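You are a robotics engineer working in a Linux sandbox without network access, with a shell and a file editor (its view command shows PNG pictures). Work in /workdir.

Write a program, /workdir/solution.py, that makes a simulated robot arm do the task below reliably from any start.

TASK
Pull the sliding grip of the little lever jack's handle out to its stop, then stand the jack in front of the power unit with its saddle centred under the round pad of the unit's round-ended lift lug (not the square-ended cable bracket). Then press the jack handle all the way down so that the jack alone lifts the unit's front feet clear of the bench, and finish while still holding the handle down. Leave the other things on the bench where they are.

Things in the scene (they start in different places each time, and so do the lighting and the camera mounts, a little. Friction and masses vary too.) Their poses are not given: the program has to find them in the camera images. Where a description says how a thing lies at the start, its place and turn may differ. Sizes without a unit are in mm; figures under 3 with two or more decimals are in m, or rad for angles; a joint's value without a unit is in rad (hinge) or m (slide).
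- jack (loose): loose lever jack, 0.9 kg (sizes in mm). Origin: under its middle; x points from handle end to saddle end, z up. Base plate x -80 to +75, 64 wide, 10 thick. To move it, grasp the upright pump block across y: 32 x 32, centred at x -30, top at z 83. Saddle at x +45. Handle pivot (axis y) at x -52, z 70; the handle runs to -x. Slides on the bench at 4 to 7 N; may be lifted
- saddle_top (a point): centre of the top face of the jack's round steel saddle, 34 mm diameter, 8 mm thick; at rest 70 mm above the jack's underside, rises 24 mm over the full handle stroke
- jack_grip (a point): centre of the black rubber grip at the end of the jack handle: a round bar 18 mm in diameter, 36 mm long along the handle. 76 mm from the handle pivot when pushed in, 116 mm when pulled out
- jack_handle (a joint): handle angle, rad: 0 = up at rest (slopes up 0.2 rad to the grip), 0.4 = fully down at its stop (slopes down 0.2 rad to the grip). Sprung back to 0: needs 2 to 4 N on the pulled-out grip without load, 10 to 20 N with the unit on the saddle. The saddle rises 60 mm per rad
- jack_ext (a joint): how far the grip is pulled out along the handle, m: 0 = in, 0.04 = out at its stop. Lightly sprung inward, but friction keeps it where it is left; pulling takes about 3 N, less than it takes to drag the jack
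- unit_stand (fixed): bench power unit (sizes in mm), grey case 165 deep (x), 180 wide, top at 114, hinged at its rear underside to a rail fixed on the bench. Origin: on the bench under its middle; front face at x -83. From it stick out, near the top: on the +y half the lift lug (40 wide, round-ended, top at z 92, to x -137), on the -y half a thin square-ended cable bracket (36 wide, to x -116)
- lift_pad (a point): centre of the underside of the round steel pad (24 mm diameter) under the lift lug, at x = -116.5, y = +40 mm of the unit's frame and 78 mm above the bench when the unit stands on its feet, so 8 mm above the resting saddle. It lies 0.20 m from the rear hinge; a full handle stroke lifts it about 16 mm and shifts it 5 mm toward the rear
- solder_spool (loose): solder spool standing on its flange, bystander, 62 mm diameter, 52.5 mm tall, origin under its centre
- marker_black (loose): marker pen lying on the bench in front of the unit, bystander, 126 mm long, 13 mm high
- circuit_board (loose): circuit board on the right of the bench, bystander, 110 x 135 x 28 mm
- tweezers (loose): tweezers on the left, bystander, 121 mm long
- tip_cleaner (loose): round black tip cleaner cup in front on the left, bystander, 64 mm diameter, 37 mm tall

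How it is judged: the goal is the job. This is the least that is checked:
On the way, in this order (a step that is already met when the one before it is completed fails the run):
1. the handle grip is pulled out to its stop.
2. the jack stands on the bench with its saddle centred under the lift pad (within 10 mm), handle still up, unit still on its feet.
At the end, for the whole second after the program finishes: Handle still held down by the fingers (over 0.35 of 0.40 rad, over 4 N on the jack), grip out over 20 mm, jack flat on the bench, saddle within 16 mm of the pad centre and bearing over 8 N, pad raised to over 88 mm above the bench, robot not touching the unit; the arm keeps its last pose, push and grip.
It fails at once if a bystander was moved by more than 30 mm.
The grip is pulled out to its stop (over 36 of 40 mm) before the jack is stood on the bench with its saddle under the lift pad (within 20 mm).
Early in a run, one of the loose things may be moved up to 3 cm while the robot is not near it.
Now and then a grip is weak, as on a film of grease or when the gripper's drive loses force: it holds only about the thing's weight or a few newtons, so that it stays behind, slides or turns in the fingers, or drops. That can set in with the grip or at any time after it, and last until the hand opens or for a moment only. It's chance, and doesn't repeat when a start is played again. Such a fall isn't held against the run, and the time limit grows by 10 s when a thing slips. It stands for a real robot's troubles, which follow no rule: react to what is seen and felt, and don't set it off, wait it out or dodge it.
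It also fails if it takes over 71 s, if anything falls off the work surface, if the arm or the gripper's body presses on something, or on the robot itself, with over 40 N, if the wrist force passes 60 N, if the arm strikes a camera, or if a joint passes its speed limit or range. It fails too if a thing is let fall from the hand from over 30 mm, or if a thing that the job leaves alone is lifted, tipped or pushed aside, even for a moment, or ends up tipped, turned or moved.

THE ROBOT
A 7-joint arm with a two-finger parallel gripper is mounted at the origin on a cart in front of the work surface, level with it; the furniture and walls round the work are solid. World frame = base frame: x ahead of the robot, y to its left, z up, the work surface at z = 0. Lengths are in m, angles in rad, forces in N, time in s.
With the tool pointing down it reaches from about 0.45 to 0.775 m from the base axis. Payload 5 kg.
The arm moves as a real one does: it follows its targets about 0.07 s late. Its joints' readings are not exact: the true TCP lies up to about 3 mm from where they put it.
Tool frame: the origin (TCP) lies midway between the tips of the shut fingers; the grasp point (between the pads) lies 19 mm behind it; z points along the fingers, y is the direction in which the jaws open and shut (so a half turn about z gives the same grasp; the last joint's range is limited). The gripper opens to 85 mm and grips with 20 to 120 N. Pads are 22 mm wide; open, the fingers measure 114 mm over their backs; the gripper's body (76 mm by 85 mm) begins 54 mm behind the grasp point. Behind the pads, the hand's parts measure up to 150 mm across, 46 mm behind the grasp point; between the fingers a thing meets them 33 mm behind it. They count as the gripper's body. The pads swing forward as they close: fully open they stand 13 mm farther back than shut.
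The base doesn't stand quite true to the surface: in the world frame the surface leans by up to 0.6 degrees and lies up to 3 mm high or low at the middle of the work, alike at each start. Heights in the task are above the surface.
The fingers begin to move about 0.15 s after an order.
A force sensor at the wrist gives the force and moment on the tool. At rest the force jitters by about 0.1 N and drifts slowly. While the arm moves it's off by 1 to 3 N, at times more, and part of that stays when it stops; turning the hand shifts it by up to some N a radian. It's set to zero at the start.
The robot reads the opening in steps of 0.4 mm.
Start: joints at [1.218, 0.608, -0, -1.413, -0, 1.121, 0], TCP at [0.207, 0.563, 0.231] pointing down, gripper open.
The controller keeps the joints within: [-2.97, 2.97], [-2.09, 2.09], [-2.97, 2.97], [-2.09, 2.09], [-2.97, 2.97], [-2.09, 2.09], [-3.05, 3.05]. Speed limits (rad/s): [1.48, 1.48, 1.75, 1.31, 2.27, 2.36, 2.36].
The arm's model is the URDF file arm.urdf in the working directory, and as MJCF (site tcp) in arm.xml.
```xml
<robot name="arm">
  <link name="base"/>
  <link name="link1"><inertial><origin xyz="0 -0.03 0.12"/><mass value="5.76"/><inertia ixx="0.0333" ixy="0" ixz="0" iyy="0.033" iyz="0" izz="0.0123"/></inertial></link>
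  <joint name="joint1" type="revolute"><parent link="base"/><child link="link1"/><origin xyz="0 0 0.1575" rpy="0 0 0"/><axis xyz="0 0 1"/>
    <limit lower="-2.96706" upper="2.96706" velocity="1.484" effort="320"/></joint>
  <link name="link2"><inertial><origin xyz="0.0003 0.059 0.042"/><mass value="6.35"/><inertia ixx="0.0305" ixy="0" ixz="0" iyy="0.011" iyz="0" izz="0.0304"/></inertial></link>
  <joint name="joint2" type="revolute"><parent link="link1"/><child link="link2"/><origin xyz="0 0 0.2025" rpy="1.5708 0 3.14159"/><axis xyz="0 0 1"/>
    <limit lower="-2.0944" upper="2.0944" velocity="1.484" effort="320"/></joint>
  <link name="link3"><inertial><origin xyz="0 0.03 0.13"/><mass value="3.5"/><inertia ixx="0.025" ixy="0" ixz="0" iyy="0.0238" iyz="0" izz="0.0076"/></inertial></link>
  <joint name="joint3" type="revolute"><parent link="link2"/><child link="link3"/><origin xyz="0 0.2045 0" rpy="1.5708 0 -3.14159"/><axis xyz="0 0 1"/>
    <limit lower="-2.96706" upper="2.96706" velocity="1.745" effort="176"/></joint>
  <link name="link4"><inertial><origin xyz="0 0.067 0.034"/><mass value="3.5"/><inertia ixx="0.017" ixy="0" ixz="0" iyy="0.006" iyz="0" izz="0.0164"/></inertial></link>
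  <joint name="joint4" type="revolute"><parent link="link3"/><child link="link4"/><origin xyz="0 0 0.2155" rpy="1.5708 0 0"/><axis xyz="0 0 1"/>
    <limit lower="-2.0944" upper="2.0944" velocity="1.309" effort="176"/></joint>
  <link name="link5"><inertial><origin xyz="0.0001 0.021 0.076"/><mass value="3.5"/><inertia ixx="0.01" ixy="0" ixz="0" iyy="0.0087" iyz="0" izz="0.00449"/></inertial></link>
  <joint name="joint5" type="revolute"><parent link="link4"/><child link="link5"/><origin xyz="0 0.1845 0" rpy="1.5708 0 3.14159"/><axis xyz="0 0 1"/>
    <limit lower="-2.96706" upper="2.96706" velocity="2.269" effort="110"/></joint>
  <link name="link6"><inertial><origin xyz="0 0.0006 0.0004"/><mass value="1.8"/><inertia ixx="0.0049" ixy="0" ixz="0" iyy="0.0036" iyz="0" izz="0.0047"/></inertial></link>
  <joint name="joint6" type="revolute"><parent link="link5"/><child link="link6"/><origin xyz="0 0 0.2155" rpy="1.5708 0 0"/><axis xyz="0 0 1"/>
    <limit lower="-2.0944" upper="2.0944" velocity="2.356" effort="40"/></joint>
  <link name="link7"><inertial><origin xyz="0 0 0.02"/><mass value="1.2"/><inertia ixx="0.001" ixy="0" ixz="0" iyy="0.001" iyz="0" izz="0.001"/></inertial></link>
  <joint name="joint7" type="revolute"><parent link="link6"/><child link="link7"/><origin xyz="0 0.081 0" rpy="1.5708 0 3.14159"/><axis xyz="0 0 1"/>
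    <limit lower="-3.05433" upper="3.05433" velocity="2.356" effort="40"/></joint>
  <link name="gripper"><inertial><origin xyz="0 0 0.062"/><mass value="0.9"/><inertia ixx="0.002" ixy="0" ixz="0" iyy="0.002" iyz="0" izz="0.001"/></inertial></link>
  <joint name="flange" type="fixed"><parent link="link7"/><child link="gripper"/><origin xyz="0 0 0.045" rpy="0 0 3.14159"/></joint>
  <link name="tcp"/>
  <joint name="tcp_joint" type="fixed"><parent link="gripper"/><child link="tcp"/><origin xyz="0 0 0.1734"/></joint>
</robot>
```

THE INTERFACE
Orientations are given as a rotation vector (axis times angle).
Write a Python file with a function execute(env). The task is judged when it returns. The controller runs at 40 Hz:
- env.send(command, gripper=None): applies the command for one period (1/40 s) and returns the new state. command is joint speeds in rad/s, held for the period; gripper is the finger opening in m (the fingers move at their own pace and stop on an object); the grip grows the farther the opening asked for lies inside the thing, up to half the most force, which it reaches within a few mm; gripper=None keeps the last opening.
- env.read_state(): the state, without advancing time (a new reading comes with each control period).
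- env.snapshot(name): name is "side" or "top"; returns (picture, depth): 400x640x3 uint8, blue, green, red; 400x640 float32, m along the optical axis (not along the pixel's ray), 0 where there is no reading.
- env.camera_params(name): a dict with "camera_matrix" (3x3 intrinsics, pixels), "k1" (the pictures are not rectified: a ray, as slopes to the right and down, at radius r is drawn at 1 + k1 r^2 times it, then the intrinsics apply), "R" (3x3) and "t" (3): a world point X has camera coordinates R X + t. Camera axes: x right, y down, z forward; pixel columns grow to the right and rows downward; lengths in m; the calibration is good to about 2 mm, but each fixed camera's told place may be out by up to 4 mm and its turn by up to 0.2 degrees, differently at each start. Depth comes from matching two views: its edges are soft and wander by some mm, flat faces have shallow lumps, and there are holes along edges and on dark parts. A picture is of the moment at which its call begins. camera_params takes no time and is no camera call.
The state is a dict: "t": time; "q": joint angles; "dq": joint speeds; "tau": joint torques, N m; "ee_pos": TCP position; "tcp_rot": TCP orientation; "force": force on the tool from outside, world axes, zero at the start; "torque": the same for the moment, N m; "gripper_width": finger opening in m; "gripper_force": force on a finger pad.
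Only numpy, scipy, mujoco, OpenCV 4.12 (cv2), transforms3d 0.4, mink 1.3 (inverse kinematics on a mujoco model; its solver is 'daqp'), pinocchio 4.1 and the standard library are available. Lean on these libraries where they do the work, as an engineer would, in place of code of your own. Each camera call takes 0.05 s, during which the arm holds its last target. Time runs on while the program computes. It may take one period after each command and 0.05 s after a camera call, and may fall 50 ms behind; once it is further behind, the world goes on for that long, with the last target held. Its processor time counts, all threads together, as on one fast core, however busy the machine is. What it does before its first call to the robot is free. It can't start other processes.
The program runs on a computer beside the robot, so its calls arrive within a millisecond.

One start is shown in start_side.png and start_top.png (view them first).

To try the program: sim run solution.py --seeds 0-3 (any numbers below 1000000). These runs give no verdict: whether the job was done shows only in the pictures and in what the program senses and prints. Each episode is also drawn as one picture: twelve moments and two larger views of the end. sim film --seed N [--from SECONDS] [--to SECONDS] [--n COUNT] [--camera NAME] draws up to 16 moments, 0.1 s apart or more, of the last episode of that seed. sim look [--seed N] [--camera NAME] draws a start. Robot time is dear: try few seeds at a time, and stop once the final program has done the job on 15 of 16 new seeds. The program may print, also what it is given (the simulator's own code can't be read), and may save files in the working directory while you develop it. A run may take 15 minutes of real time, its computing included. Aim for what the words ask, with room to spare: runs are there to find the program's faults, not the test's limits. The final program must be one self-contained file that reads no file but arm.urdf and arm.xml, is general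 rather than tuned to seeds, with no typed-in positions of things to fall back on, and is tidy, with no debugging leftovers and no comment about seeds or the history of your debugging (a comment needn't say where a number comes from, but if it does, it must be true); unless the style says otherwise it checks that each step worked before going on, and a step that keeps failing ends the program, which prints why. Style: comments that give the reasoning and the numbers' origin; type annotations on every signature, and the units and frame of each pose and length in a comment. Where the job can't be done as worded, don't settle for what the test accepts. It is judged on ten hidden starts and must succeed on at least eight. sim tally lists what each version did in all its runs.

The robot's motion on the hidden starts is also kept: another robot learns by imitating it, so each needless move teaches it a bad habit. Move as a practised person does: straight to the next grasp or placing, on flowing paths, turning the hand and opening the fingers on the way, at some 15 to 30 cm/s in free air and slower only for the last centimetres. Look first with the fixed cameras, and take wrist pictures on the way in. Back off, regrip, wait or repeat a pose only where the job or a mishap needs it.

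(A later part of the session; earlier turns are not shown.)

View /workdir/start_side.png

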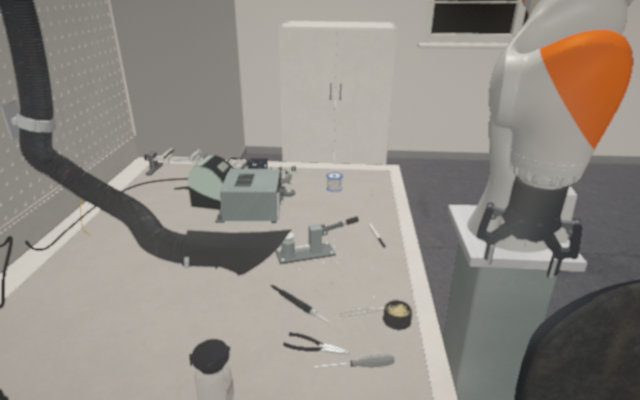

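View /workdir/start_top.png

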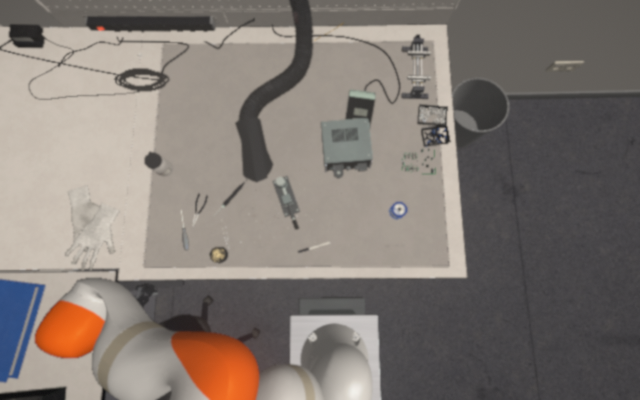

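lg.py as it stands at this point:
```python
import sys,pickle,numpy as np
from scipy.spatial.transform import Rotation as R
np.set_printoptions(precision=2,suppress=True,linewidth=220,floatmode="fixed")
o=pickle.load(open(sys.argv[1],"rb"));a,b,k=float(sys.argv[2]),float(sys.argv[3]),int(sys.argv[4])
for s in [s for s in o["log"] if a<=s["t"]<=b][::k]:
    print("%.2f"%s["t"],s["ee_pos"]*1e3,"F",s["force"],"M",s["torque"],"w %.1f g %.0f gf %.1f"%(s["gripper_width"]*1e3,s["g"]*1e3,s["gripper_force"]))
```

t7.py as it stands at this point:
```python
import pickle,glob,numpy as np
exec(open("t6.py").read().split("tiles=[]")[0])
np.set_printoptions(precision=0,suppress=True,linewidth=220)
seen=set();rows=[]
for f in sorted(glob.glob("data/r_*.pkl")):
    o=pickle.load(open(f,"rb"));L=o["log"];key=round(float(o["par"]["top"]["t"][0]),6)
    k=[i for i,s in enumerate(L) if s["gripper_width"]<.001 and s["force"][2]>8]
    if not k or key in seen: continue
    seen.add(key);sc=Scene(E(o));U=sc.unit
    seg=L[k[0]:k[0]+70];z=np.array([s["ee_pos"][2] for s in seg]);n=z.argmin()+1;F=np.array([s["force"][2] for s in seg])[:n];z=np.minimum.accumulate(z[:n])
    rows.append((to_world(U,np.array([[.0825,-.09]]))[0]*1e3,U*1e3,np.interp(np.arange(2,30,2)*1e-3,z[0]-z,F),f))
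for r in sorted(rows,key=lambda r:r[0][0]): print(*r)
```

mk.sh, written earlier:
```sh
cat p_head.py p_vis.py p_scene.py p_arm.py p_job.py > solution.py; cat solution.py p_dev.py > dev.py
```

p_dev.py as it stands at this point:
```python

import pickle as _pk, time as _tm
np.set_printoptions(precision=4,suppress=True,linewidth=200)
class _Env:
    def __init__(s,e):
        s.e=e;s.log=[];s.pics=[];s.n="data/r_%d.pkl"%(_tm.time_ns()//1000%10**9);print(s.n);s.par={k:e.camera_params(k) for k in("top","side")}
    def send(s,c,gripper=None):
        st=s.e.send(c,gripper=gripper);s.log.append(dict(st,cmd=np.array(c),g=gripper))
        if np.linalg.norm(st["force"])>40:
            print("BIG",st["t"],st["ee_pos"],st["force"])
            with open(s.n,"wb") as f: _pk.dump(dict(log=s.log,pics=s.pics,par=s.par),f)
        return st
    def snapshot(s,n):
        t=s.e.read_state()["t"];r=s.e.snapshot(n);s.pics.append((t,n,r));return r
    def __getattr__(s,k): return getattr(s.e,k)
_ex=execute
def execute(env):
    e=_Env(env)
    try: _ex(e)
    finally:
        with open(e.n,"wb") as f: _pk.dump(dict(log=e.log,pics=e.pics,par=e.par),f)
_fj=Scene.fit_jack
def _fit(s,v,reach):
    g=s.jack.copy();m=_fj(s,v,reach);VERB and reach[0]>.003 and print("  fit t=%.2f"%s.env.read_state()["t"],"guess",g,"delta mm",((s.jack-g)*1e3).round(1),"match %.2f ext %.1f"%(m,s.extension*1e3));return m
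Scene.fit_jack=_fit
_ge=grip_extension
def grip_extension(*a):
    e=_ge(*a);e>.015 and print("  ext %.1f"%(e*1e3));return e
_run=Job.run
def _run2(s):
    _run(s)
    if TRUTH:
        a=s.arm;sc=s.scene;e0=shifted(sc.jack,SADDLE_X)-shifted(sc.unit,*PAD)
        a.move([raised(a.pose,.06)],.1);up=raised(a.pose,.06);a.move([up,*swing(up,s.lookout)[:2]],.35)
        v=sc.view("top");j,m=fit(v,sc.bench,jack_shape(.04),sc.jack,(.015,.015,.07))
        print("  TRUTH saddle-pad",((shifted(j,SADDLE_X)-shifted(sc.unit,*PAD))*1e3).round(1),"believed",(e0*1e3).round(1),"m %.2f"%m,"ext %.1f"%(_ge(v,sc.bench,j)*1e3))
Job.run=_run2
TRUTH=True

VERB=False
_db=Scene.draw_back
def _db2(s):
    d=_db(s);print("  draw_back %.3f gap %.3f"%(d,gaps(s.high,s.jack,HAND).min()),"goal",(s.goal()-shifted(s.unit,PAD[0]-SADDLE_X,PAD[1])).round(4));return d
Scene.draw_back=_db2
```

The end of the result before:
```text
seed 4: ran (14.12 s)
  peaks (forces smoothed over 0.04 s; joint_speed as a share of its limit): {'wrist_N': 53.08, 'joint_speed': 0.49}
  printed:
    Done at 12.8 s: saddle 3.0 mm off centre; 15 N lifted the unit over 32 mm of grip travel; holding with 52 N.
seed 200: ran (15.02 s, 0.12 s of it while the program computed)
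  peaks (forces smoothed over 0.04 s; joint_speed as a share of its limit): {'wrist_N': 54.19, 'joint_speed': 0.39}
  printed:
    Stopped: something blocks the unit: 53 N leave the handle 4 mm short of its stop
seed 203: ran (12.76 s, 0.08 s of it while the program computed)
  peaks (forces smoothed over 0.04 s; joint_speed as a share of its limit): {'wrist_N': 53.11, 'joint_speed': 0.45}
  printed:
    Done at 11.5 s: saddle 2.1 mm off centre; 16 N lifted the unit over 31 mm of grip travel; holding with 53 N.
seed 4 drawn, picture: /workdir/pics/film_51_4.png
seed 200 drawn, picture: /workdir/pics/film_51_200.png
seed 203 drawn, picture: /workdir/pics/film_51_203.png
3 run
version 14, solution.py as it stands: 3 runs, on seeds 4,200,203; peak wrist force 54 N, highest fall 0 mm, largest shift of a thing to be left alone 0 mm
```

```bash
cd /workdir && sim run solution.py --seeds 300-307 2>&1 | grep -v drawn; sim tally | tail -1
```

```text
seed 300: ran (16.93 s, 0.13 s of it while the program computed)
  peaks (forces smoothed over 0.04 s; joint_speed as a share of its limit): {'wrist_N': 21.88, 'joint_speed': 0.45}
  printed:
    9.5 s, standing the jack under the pad: the jack shifted in the fingers
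    Done at 15.6 s: saddle 2.1 mm off centre; 16 N lifted the unit over 34 mm of grip travel; holding with 21 N.
seed 301: ran (12.65 s, 0.07 s of it while the program computed)
  peaks (forces smoothed over 0.04 s; joint_speed as a share of its limit): {'wrist_N': 21.23, 'joint_speed': 0.45}
  printed:
    Done at 11.3 s: saddle 0.9 mm off centre; 14 N lifted the unit over 34 mm of grip travel; holding with 19 N.
seed 302: ran (12.72 s, 0.14 s of it while the program computed)
  peaks (forces smoothed over 0.04 s; joint_speed as a share of its limit): {'wrist_N': 20.46, 'joint_speed': 0.42}
  printed:
    Done at 11.4 s: saddle 2.2 mm off centre; 14 N lifted the unit over 32 mm of grip travel; holding with 19 N.
seed 303: ran (15.32 s, 0.25 s of it while the program computed)
  peaks (forces smoothed over 0.04 s; joint_speed as a share of its limit): {'wrist_N': 20.55, 'joint_speed': 0.53}
  printed:
    Done at 14.0 s: saddle 3.9 mm off centre; 14 N lifted the unit over 33 mm of grip travel; holding with 19 N.
seed 304: ran (13.33 s, 0.21 s of it while the program computed)
  peaks (forces smoothed over 0.04 s; joint_speed as a share of its limit): {'wrist_N': 21.78, 'joint_speed': 0.46}
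  printed:
    Done at 12.0 s: saddle 2.6 mm off centre; 16 N lifted the unit over 35 mm of grip travel; holding with 21 N.
seed 305: ran (16.59 s, 0.07 s of it while the program computed)
  peaks (forces smoothed over 0.04 s; joint_speed as a share of its limit): {'wrist_N': 19.91, 'joint_speed': 0.46}
  printed:
    10.7 s, standing the jack under the pad: the saddle is 7 mm off centre
    Done at 15.3 s: saddle 1.8 mm off centre; 14 N lifted the unit over 32 mm of grip travel; holding with 19 N.
seed 306: ran (15.53 s, 0.06 s of it while the program computed)
  peaks (forces smoothed over 0.04 s; joint_speed as a share of its limit): {'wrist_N': 21.85, 'joint_speed': 0.51}
  printed:
    7.6 s, standing the jack under the pad: the jack's weight left the fingers
    Done at 14.2 s: saddle 2.4 mm off centre; 16 N lifted the unit over 31 mm of grip travel; holding with 20 N.
seed 307: ran (15.8 s, 0.05 s of it while the program computed)
  peaks (forces smoothed over 0.04 s; joint_speed as a share of its limit): {'wrist_N': 22.42, 'joint_speed': 0.47}
  printed:
    10.0 s, standing the jack under the pad: the saddle is 7 mm off centre
    Done at 14.5 s: saddle 1.6 mm off centre; 16 N lifted the unit over 31 mm of grip travel; holding with 21 N.
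8 run
version 14, solution.py as it stands: 11 runs, on seeds 4,200,203,300-307; peak wrist force 54 N, highest fall 0 mm, largest shift of a thing to be left alone 0 mm
```

```bash
cd /workdir && sim run solution.py --seeds 308-315 2>&1 | grep -v drawn; sim tally | tail -1; ls -t pics | head -20
```

```text
seed 308: ran (13.18 s, 0.16 s of it while the program computed)
  peaks (forces smoothed over 0.04 s; joint_speed as a share of its limit): {'wrist_N': 35.67, 'joint_speed': 0.47}
  printed:
    Done at 11.9 s: saddle 0.4 mm off centre; 13 N lifted the unit over 33 mm of grip travel; holding with 34 N.
seed 309: ran (14.58 s, 0.11 s of it while the program computed)
  peaks (forces smoothed over 0.04 s; joint_speed as a share of its limit): {'wrist_N': 22.79, 'joint_speed': 0.45}
  printed:
    Done at 13.3 s: saddle 5.4 mm off centre; 16 N lifted the unit over 31 mm of grip travel; holding with 21 N.
seed 310: ran (12.92 s, 0.12 s of it while the program computed)
  peaks (forces smoothed over 0.04 s; joint_speed as a share of its limit): {'wrist_N': 19.5, 'joint_speed': 0.41}
  printed:
    Done at 11.6 s: saddle 2.9 mm off centre; 14 N lifted the unit over 33 mm of grip travel; holding with 19 N.
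seed 311: ran (14.77 s, 0.12 s of it while the program computed)
  peaks (forces smoothed over 0.04 s; joint_speed as a share of its limit): {'wrist_N': 23.61, 'joint_speed': 0.46}
  printed:
    Done at 13.5 s: saddle 1.1 mm off centre; 16 N lifted the unit over 33 mm of grip travel; holding with 21 N.
seed 312: ran (14.67 s, 0.07 s of it while the program computed)
  peaks (forces smoothed over 0.04 s; joint_speed as a share of its limit): {'wrist_N': 19.65, 'joint_speed': 0.45}
  printed:
    Done at 13.4 s: saddle 4.0 mm off centre; 13 N lifted the unit over 35 mm of grip travel; holding with 18 N.
seed 313: ran (14.27 s)
  peaks (forces smoothed over 0.04 s; joint_speed as a share of its limit): {'wrist_N': 19.26, 'joint_speed': 0.44}
  printed:
    Done at 13.0 s: saddle 5.7 mm off centre; 13 N lifted the unit over 33 mm of grip travel; holding with 18 N.
seed 314: ran (12.67 s, 0.1 s of it while the program computed)
  peaks (forces smoothed over 0.04 s; joint_speed as a share of its limit): {'wrist_N': 22.1, 'joint_speed': 0.45}
  printed:
    Done at 11.4 s: saddle 0.6 mm off centre; 16 N lifted the unit over 33 mm of grip travel; holding with 21 N.
seed 315: ran (14.22 s, 0.1 s of it while the program computed)
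  peaks (forces smoothed over 0.04 s; joint_speed as a share of its limit): {'wrist_N': 53.29, 'joint_speed': 0.48}
  printed:
    3.5 s, pulling the grip out: the fingers did not close on the grip
    Stopped: something blocks the unit: 53 N leave the handle 18 mm short of its stop
8 run
version 14, solution.py as it stands: 19 runs, on seeds 4,200,203,300-315; peak wrist force 54 N, highest fall 0 mm, largest shift of a thing to be left alone 0 mm
film_67_315.png
film_67_314.png
film_67_313.png
film_67_312.png
film_67_311.png
film_67_310.png
film_67_309.png
film_67_308.png
film_59_307.png
film_59_306.png
film_59_305.png
film_59_304.png
film_59_303.png
film_59_302.png
film_59_301.png
film_59_300.png
film_51_203.png
film_51_200.png
film_51_4.png
part_6_200.png
```

View /workdir/pics/film_67_315.png

View /workdir/pics/film_67_308.png

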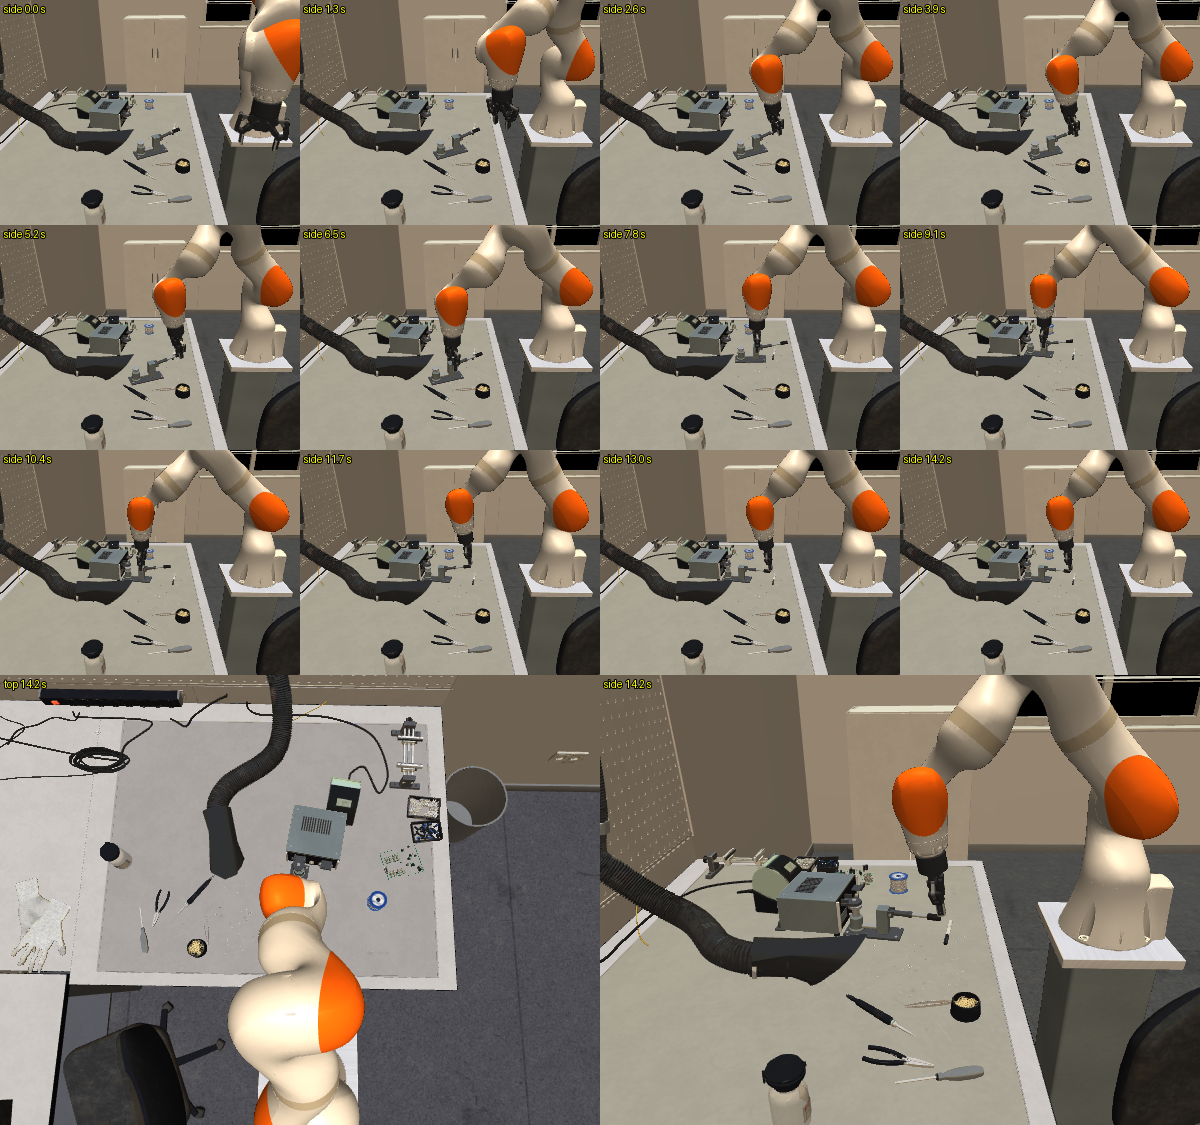

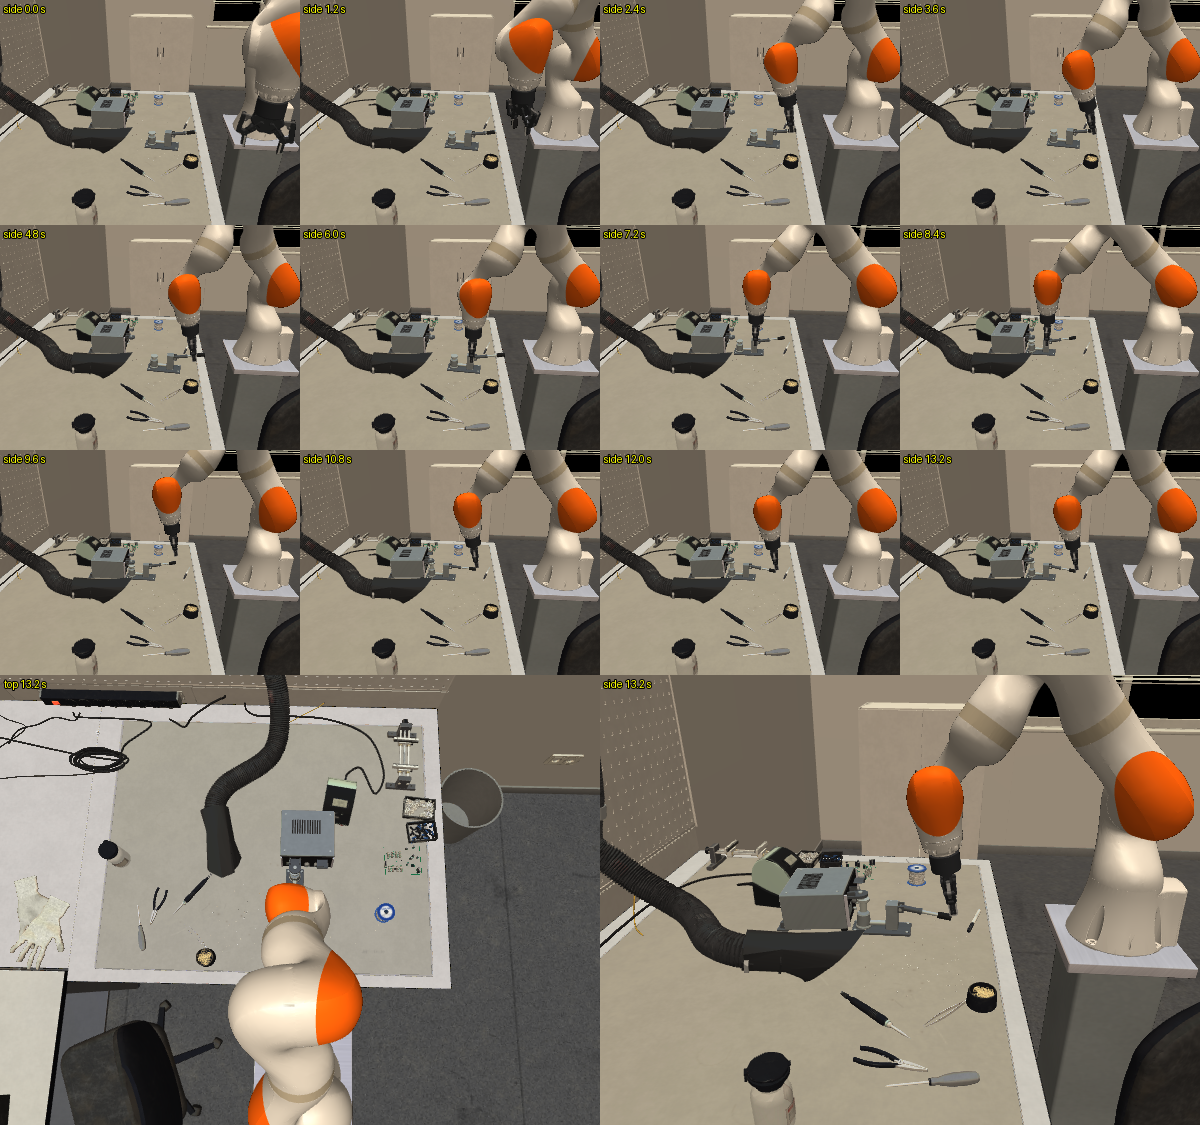

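```bash
cd /workdir && sed -i 's/if np.linalg.norm(st\["force"\])>40:/if np.linalg.norm(st["force"])>57:/' p_dev.py && sh mk.sh && sim run dev.py --seeds 315 2>&1 | tail -12; f=$(ls -t data/r_*.pkl|head -1); python3 lg.py $f 11.3 15 2; python3 t7.py | tail -9
```

```text
seed 315: ran (14.12 s)
  peaks (forces smoothed over 0.04 s; joint_speed as a share of its limit): {'wrist_N': 53.26, 'joint_speed': 0.48}
  printed:
    data/r_180737134.pkl
    3.4 s, pulling the grip out: the fingers did not close on the grip
      draw_back 0.000 gap 0.052 goal [-0.001   0.0002  0.    ]
      draw_back 0.000 gap 0.055 goal [-0.001   0.0002  0.    ]
      ext 40.0
    Stopped: something blocks the unit: 53 N leave the handle 18 mm short of its stop
seed 315 drawn, picture: /workdir/pics/film_68_315.png
1 run
11.30 [452.78  73.98 124.37] F [-2.31 -0.12  1.36] M [-0.03 -0.14 -0.01] w 0.0 g 0 gf 0.0
11.35 [452.67  73.97 119.07] F [-1.61 -0.46 -1.29] M [-0.05 -0.21 -0.02] w 0.0 g 0 gf 0.0
11.40 [452.55  73.95 114.60] F [-1.62 -0.30 -1.49] M [-0.04 -0.22 -0.01] w 0.0 g 0 gf 0.0
11.45 [452.42  73.92 111.42] F [-1.68  0.33  0.01] M [-0.04 -0.19 -0.01] w 0.0 g 0 gf 0.0
11.50 [452.48  73.94 108.85] F [-1.89 -0.73 -0.19] M [-0.04 -0.19 -0.02] w 0.0 g 0 gf 0.0
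11.55 [452.39  73.94 106.38] F [-1.49 -0.13 -0.04] M [-0.05 -0.20 -0.02] w 0.0 g 0 gf 0.0
11.60 [452.09  73.98 103.90] F [-1.81 -0.34  0.01] M [-0.05 -0.20 -0.01] w 0.0 g 0 gf 0.0
11.65 [451.69  74.08 101.45] F [-2.94 -0.44  2.13] M [ 0.00  0.13 -0.02] w -0.0 g 0 gf 1.0
11.70 [451.27  74.14  99.00] F [-2.95 -0.59  2.78] M [ 0.02  0.15 -0.01] w 0.0 g 0 gf 1.1
11.75 [450.83  74.22  96.54] F [-3.17 -0.31  2.83] M [ 0.01  0.18 -0.02] w 0.0 g 0 gf 1.1
11.80 [450.41  74.30  94.08] F [-2.65 -0.52  3.01] M [ 0.02  0.18 -0.01] w 0.0 g 0 gf 1.1
11.85 [450.01  74.36  91.63] F [-2.69  0.35  2.92] M [ 0.02  0.21 -0.02] w 0.0 g 0 gf 1.1
11.90 [449.67  74.42  89.15] F [-2.92  0.15  2.49] M [ 0.02  0.21 -0.03] w 0.0 g 0 gf 1.2
11.95 [449.32  74.44  86.65] F [-3.02  0.48  3.09] M [ 0.02  0.22 -0.01] w 0.0 g 0 gf 1.2
12.00 [449.11  74.53  84.23] F [-3.19 -0.08 13.30] M [ 0.03  0.50 -0.03] w -0.0 g 0 gf 6.5
12.05 [449.08  74.57  81.91] F [-3.23 -0.69 19.65] M [0.02 0.67 0.01] w -0.0 g 0 gf 9.4
12.10 [449.05  74.59  79.56] F [-3.17 -1.33 25.79] M [0.02 0.90 0.01] w -0.0 g 0 gf 12.5
12.15 [449.00  74.64  77.20] F [-2.79 -0.04 33.04] M [0.04 1.23 0.01] w -0.0 g 0 gf 16.4
12.20 [449.02  74.62  75.00] F [-3.24 -1.09 39.02] M [0.05 1.55 0.01] w -0.0 g 0 gf 19.8
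12.25 [449.02  74.68  73.65] F [-3.86 -1.06 43.41] M [0.09 1.78 0.02] w -0.0 g 0 gf 21.8
12.30 [449.04  74.67  72.93] F [-4.28 -0.76 43.01] M [0.06 1.81 0.03] w -0.0 g 0 gf 21.4
12.35 [449.08  74.69  72.58] F [-4.11 -0.83 43.81] M [0.07 1.86 0.01] w -0.0 g 0 gf 21.6
12.40 [449.10  74.68  72.30] F [-4.37 -1.18 44.50] M [0.07 1.90 0.02] w -0.0 g 0 gf 22.0
12.45 [449.14  74.67  72.05] F [-4.31 -1.26 45.96] M [0.07 1.95 0.03] w -0.0 g 0 gf 22.6
12.50 [449.14  74.68  71.76] F [-4.18 -1.64 46.87] M [0.07 2.02 0.02] w -0.0 g 0 gf 23.1
12.55 [449.17  74.66  71.49] F [-4.27 -1.32 48.23] M [0.07 2.08 0.02] w -0.0 g 0 gf 23.7
12.60 [449.17  74.71  71.22] F [-4.67 -1.35 49.39] M [0.07 2.15 0.03] w -0.0 g 0 gf 24.3
12.65 [449.18  74.70  70.94] F [-4.73 -1.44 50.30] M [0.07 2.22 0.02] w -0.0 g 0 gf 24.9
12.70 [449.19  74.72  70.65] F [-4.70 -1.34 51.70] M [0.08 2.28 0.03] w -0.0 g 0 gf 25.5
12.75 [449.22  74.68  70.39] F [-4.91 -1.44 52.74] M [0.08 2.36 0.03] w -0.0 g 0 gf 26.1
12.80 [449.20  74.72  70.09] F [-5.01 -1.45 54.12] M [0.09 2.42 0.04] w -0.0 g 0 gf 26.7
[ 835. -139.] [ 775.  -33. -225.] [15. 16. 17. 16. 17. 17. 17. 16. 16. 17. 16. 16. 16. 17.] data/r_754966927.pkl
[841. -91.] [ 772.    9. -141.] [17. 17. 18. 18. 18. 19. 22. 26. 32. 38. 43. 45. 45. 45.] data/r_611031515.pkl
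[ 847. -106.] [ 782.   -2. -187.] [16. 16. 16. 16. 16. 16. 18. 21. 25. 30. 36. 34. 34. 34.] data/r_205622961.pkl
[ 849. -115.] [ 778.  -16. -118.] [16. 16. 16. 17. 17. 17. 17. 18. 21. 25. 31. 37. 41. 43.] data/r_653216723.pkl
[ 850. -107.] [ 781.   -6. -138.] [13. 13. 13. 13. 13. 13. 13. 13. 14. 15. 19. 23. 26. 29.] data/r_271924100.pkl
[ 850. -122.] [ 784.  -20. -164.] [19. 24. 30. 36. 41. 45. 53. 53. 53. 53. 53. 53. 53. 53.] data/r_180737134.pkl
[852. -70.] [ 779.   27. -100.] [16. 16. 15. 16. 17. 17. 17. 17. 17. 17. 17. 16. 16. 17.] data/r_541839821.pkl
[ 855. -138.] [ 788.  -36. -158.] [15. 15. 15. 16. 16. 16. 15. 16. 16. 17. 16. 15. 17. 16.] data/r_587490354.pkl
[ 880. -107.] [788. -27. 120.] [19. 18. 19. 20. 20. 20. 20. 20. 20. 20. 19. 19. 20. 20.] data/r_963856044.pkl
```

View /workdir/pics/film_59_306.png

View /workdir/pics/film_67_313.png

```bash
cd /workdir && python3 -m pyflakes solution.py; awk 'length>100' solution.py; grep -n -i -E "seed|debug|todo|pickle|open\(" solution.py; grep -n "print(" solution.py; sim tally | tail -4
```

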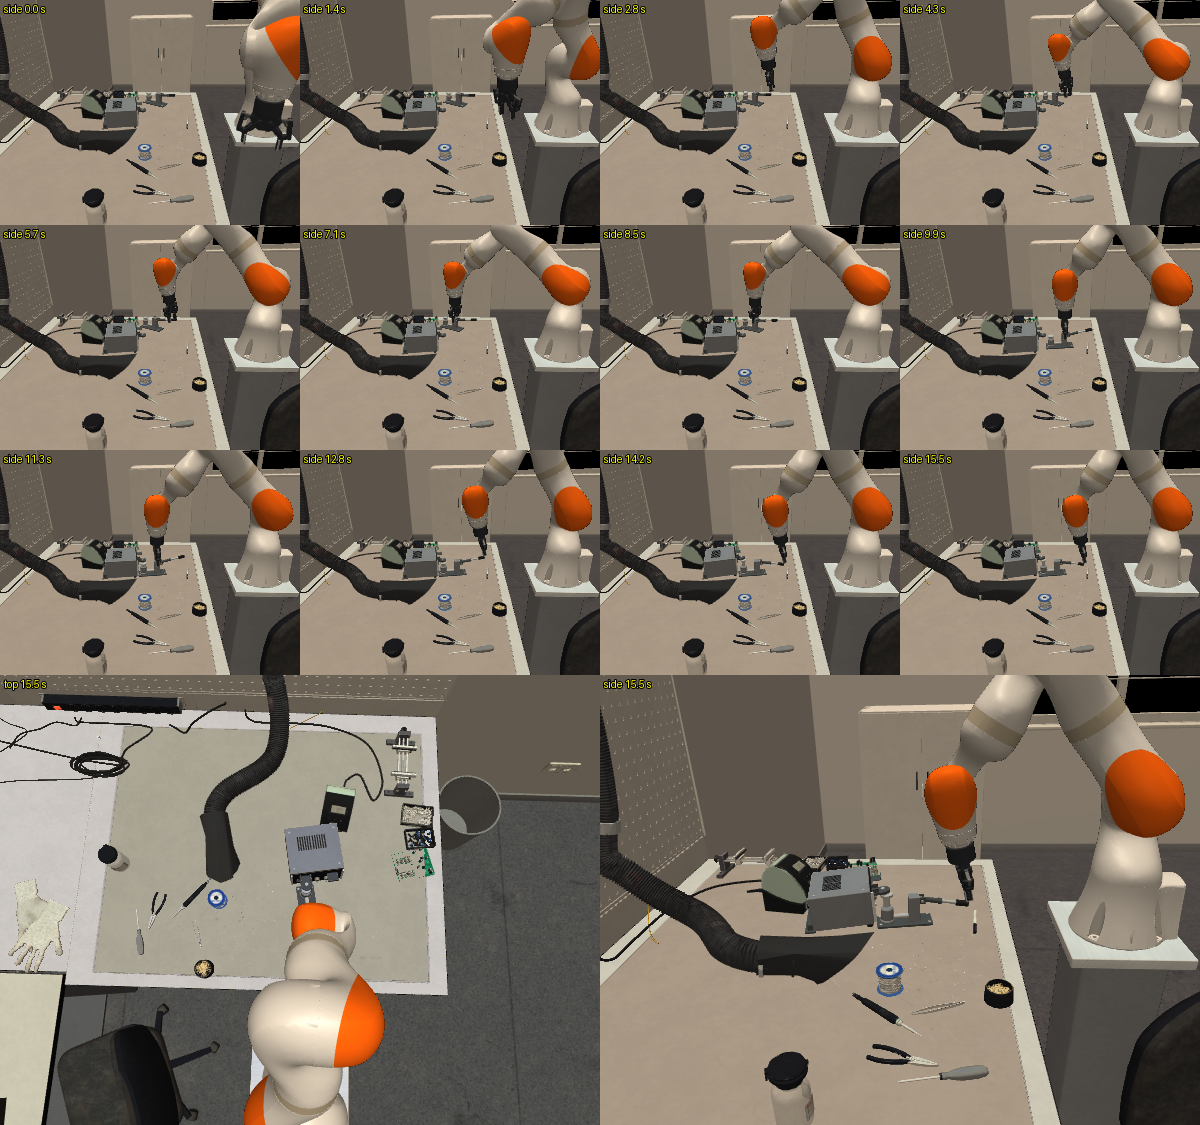

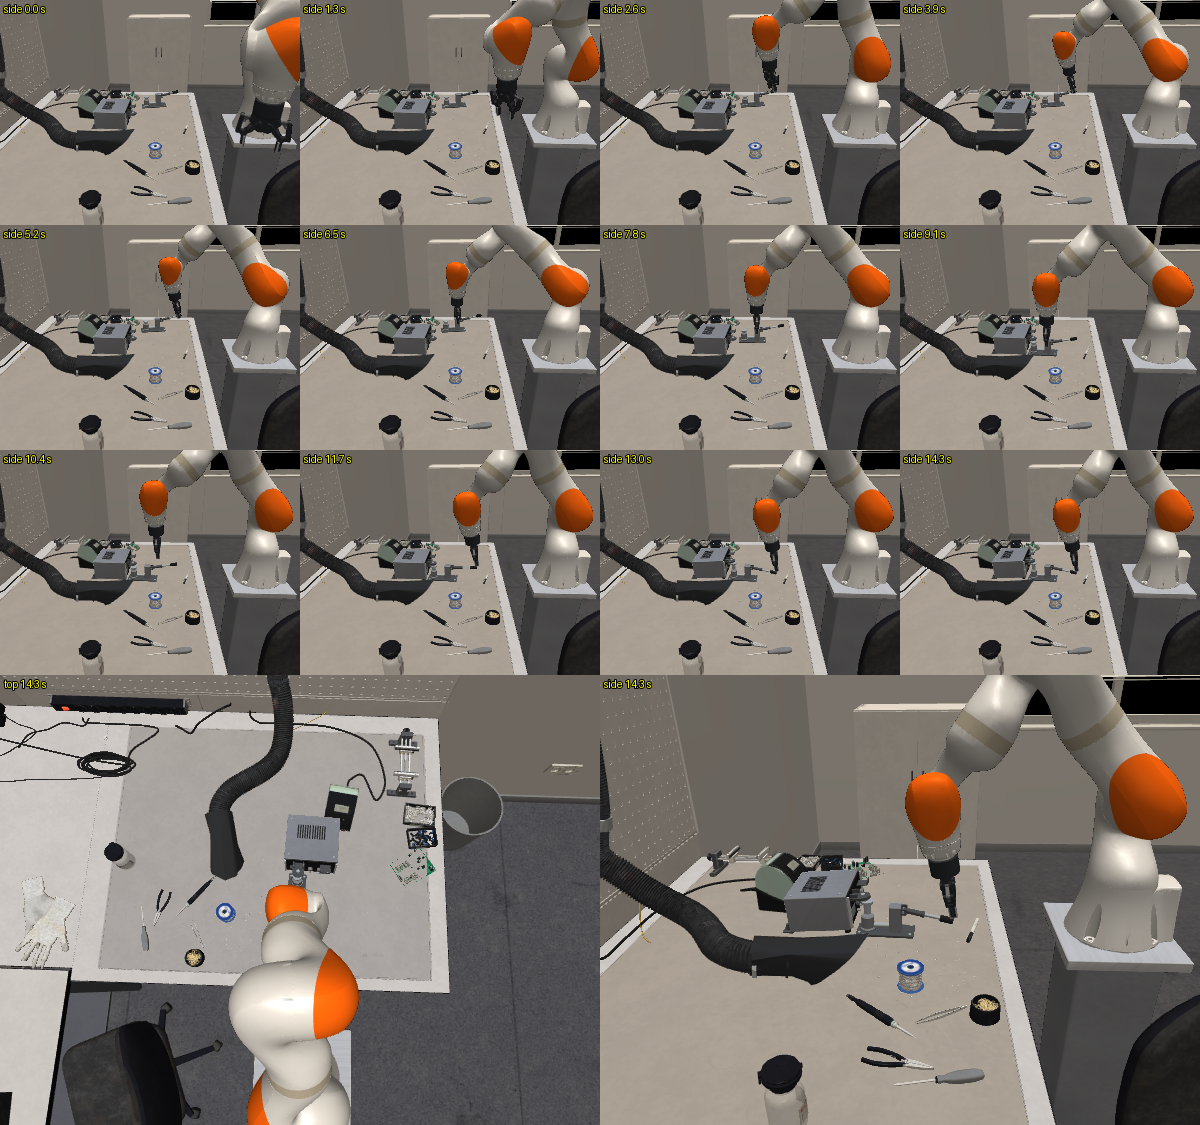

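```text
792:                print(f"{self.arm.state['t']:.1f} s, {name}: {trouble}")
860:            print(f"{self.arm.state['t']:.1f} s: lost sight of the jack; withdrawing to look")
1104:        print(f"Done at {arm.state['t']:.1f} s: saddle {error * 1000:.1f} mm off centre; "
1115:        print(f"Stopped: {reason}")
version 12, solution.py: 8 runs, on seeds 200-207; peak wrist force 49 N, highest fall 0 mm, largest shift of a thing to be left alone 0 mm
version 13, dev.py: 2 runs, on seeds 200,203; peak wrist force 49 N, highest fall 0 mm, largest shift of a thing to be left alone 0 mm
version 14, solution.py as it stands: 19 runs, on seeds 4,200,203,300-315; peak wrist force 54 N, highest fall 0 mm, largest shift of a thing to be left alone 0 mm
version 15, dev.py: 1 runs, on seeds 315; peak wrist force 53 N, highest fall 0 mm, largest shift of a thing to be left alone 0 mm
```

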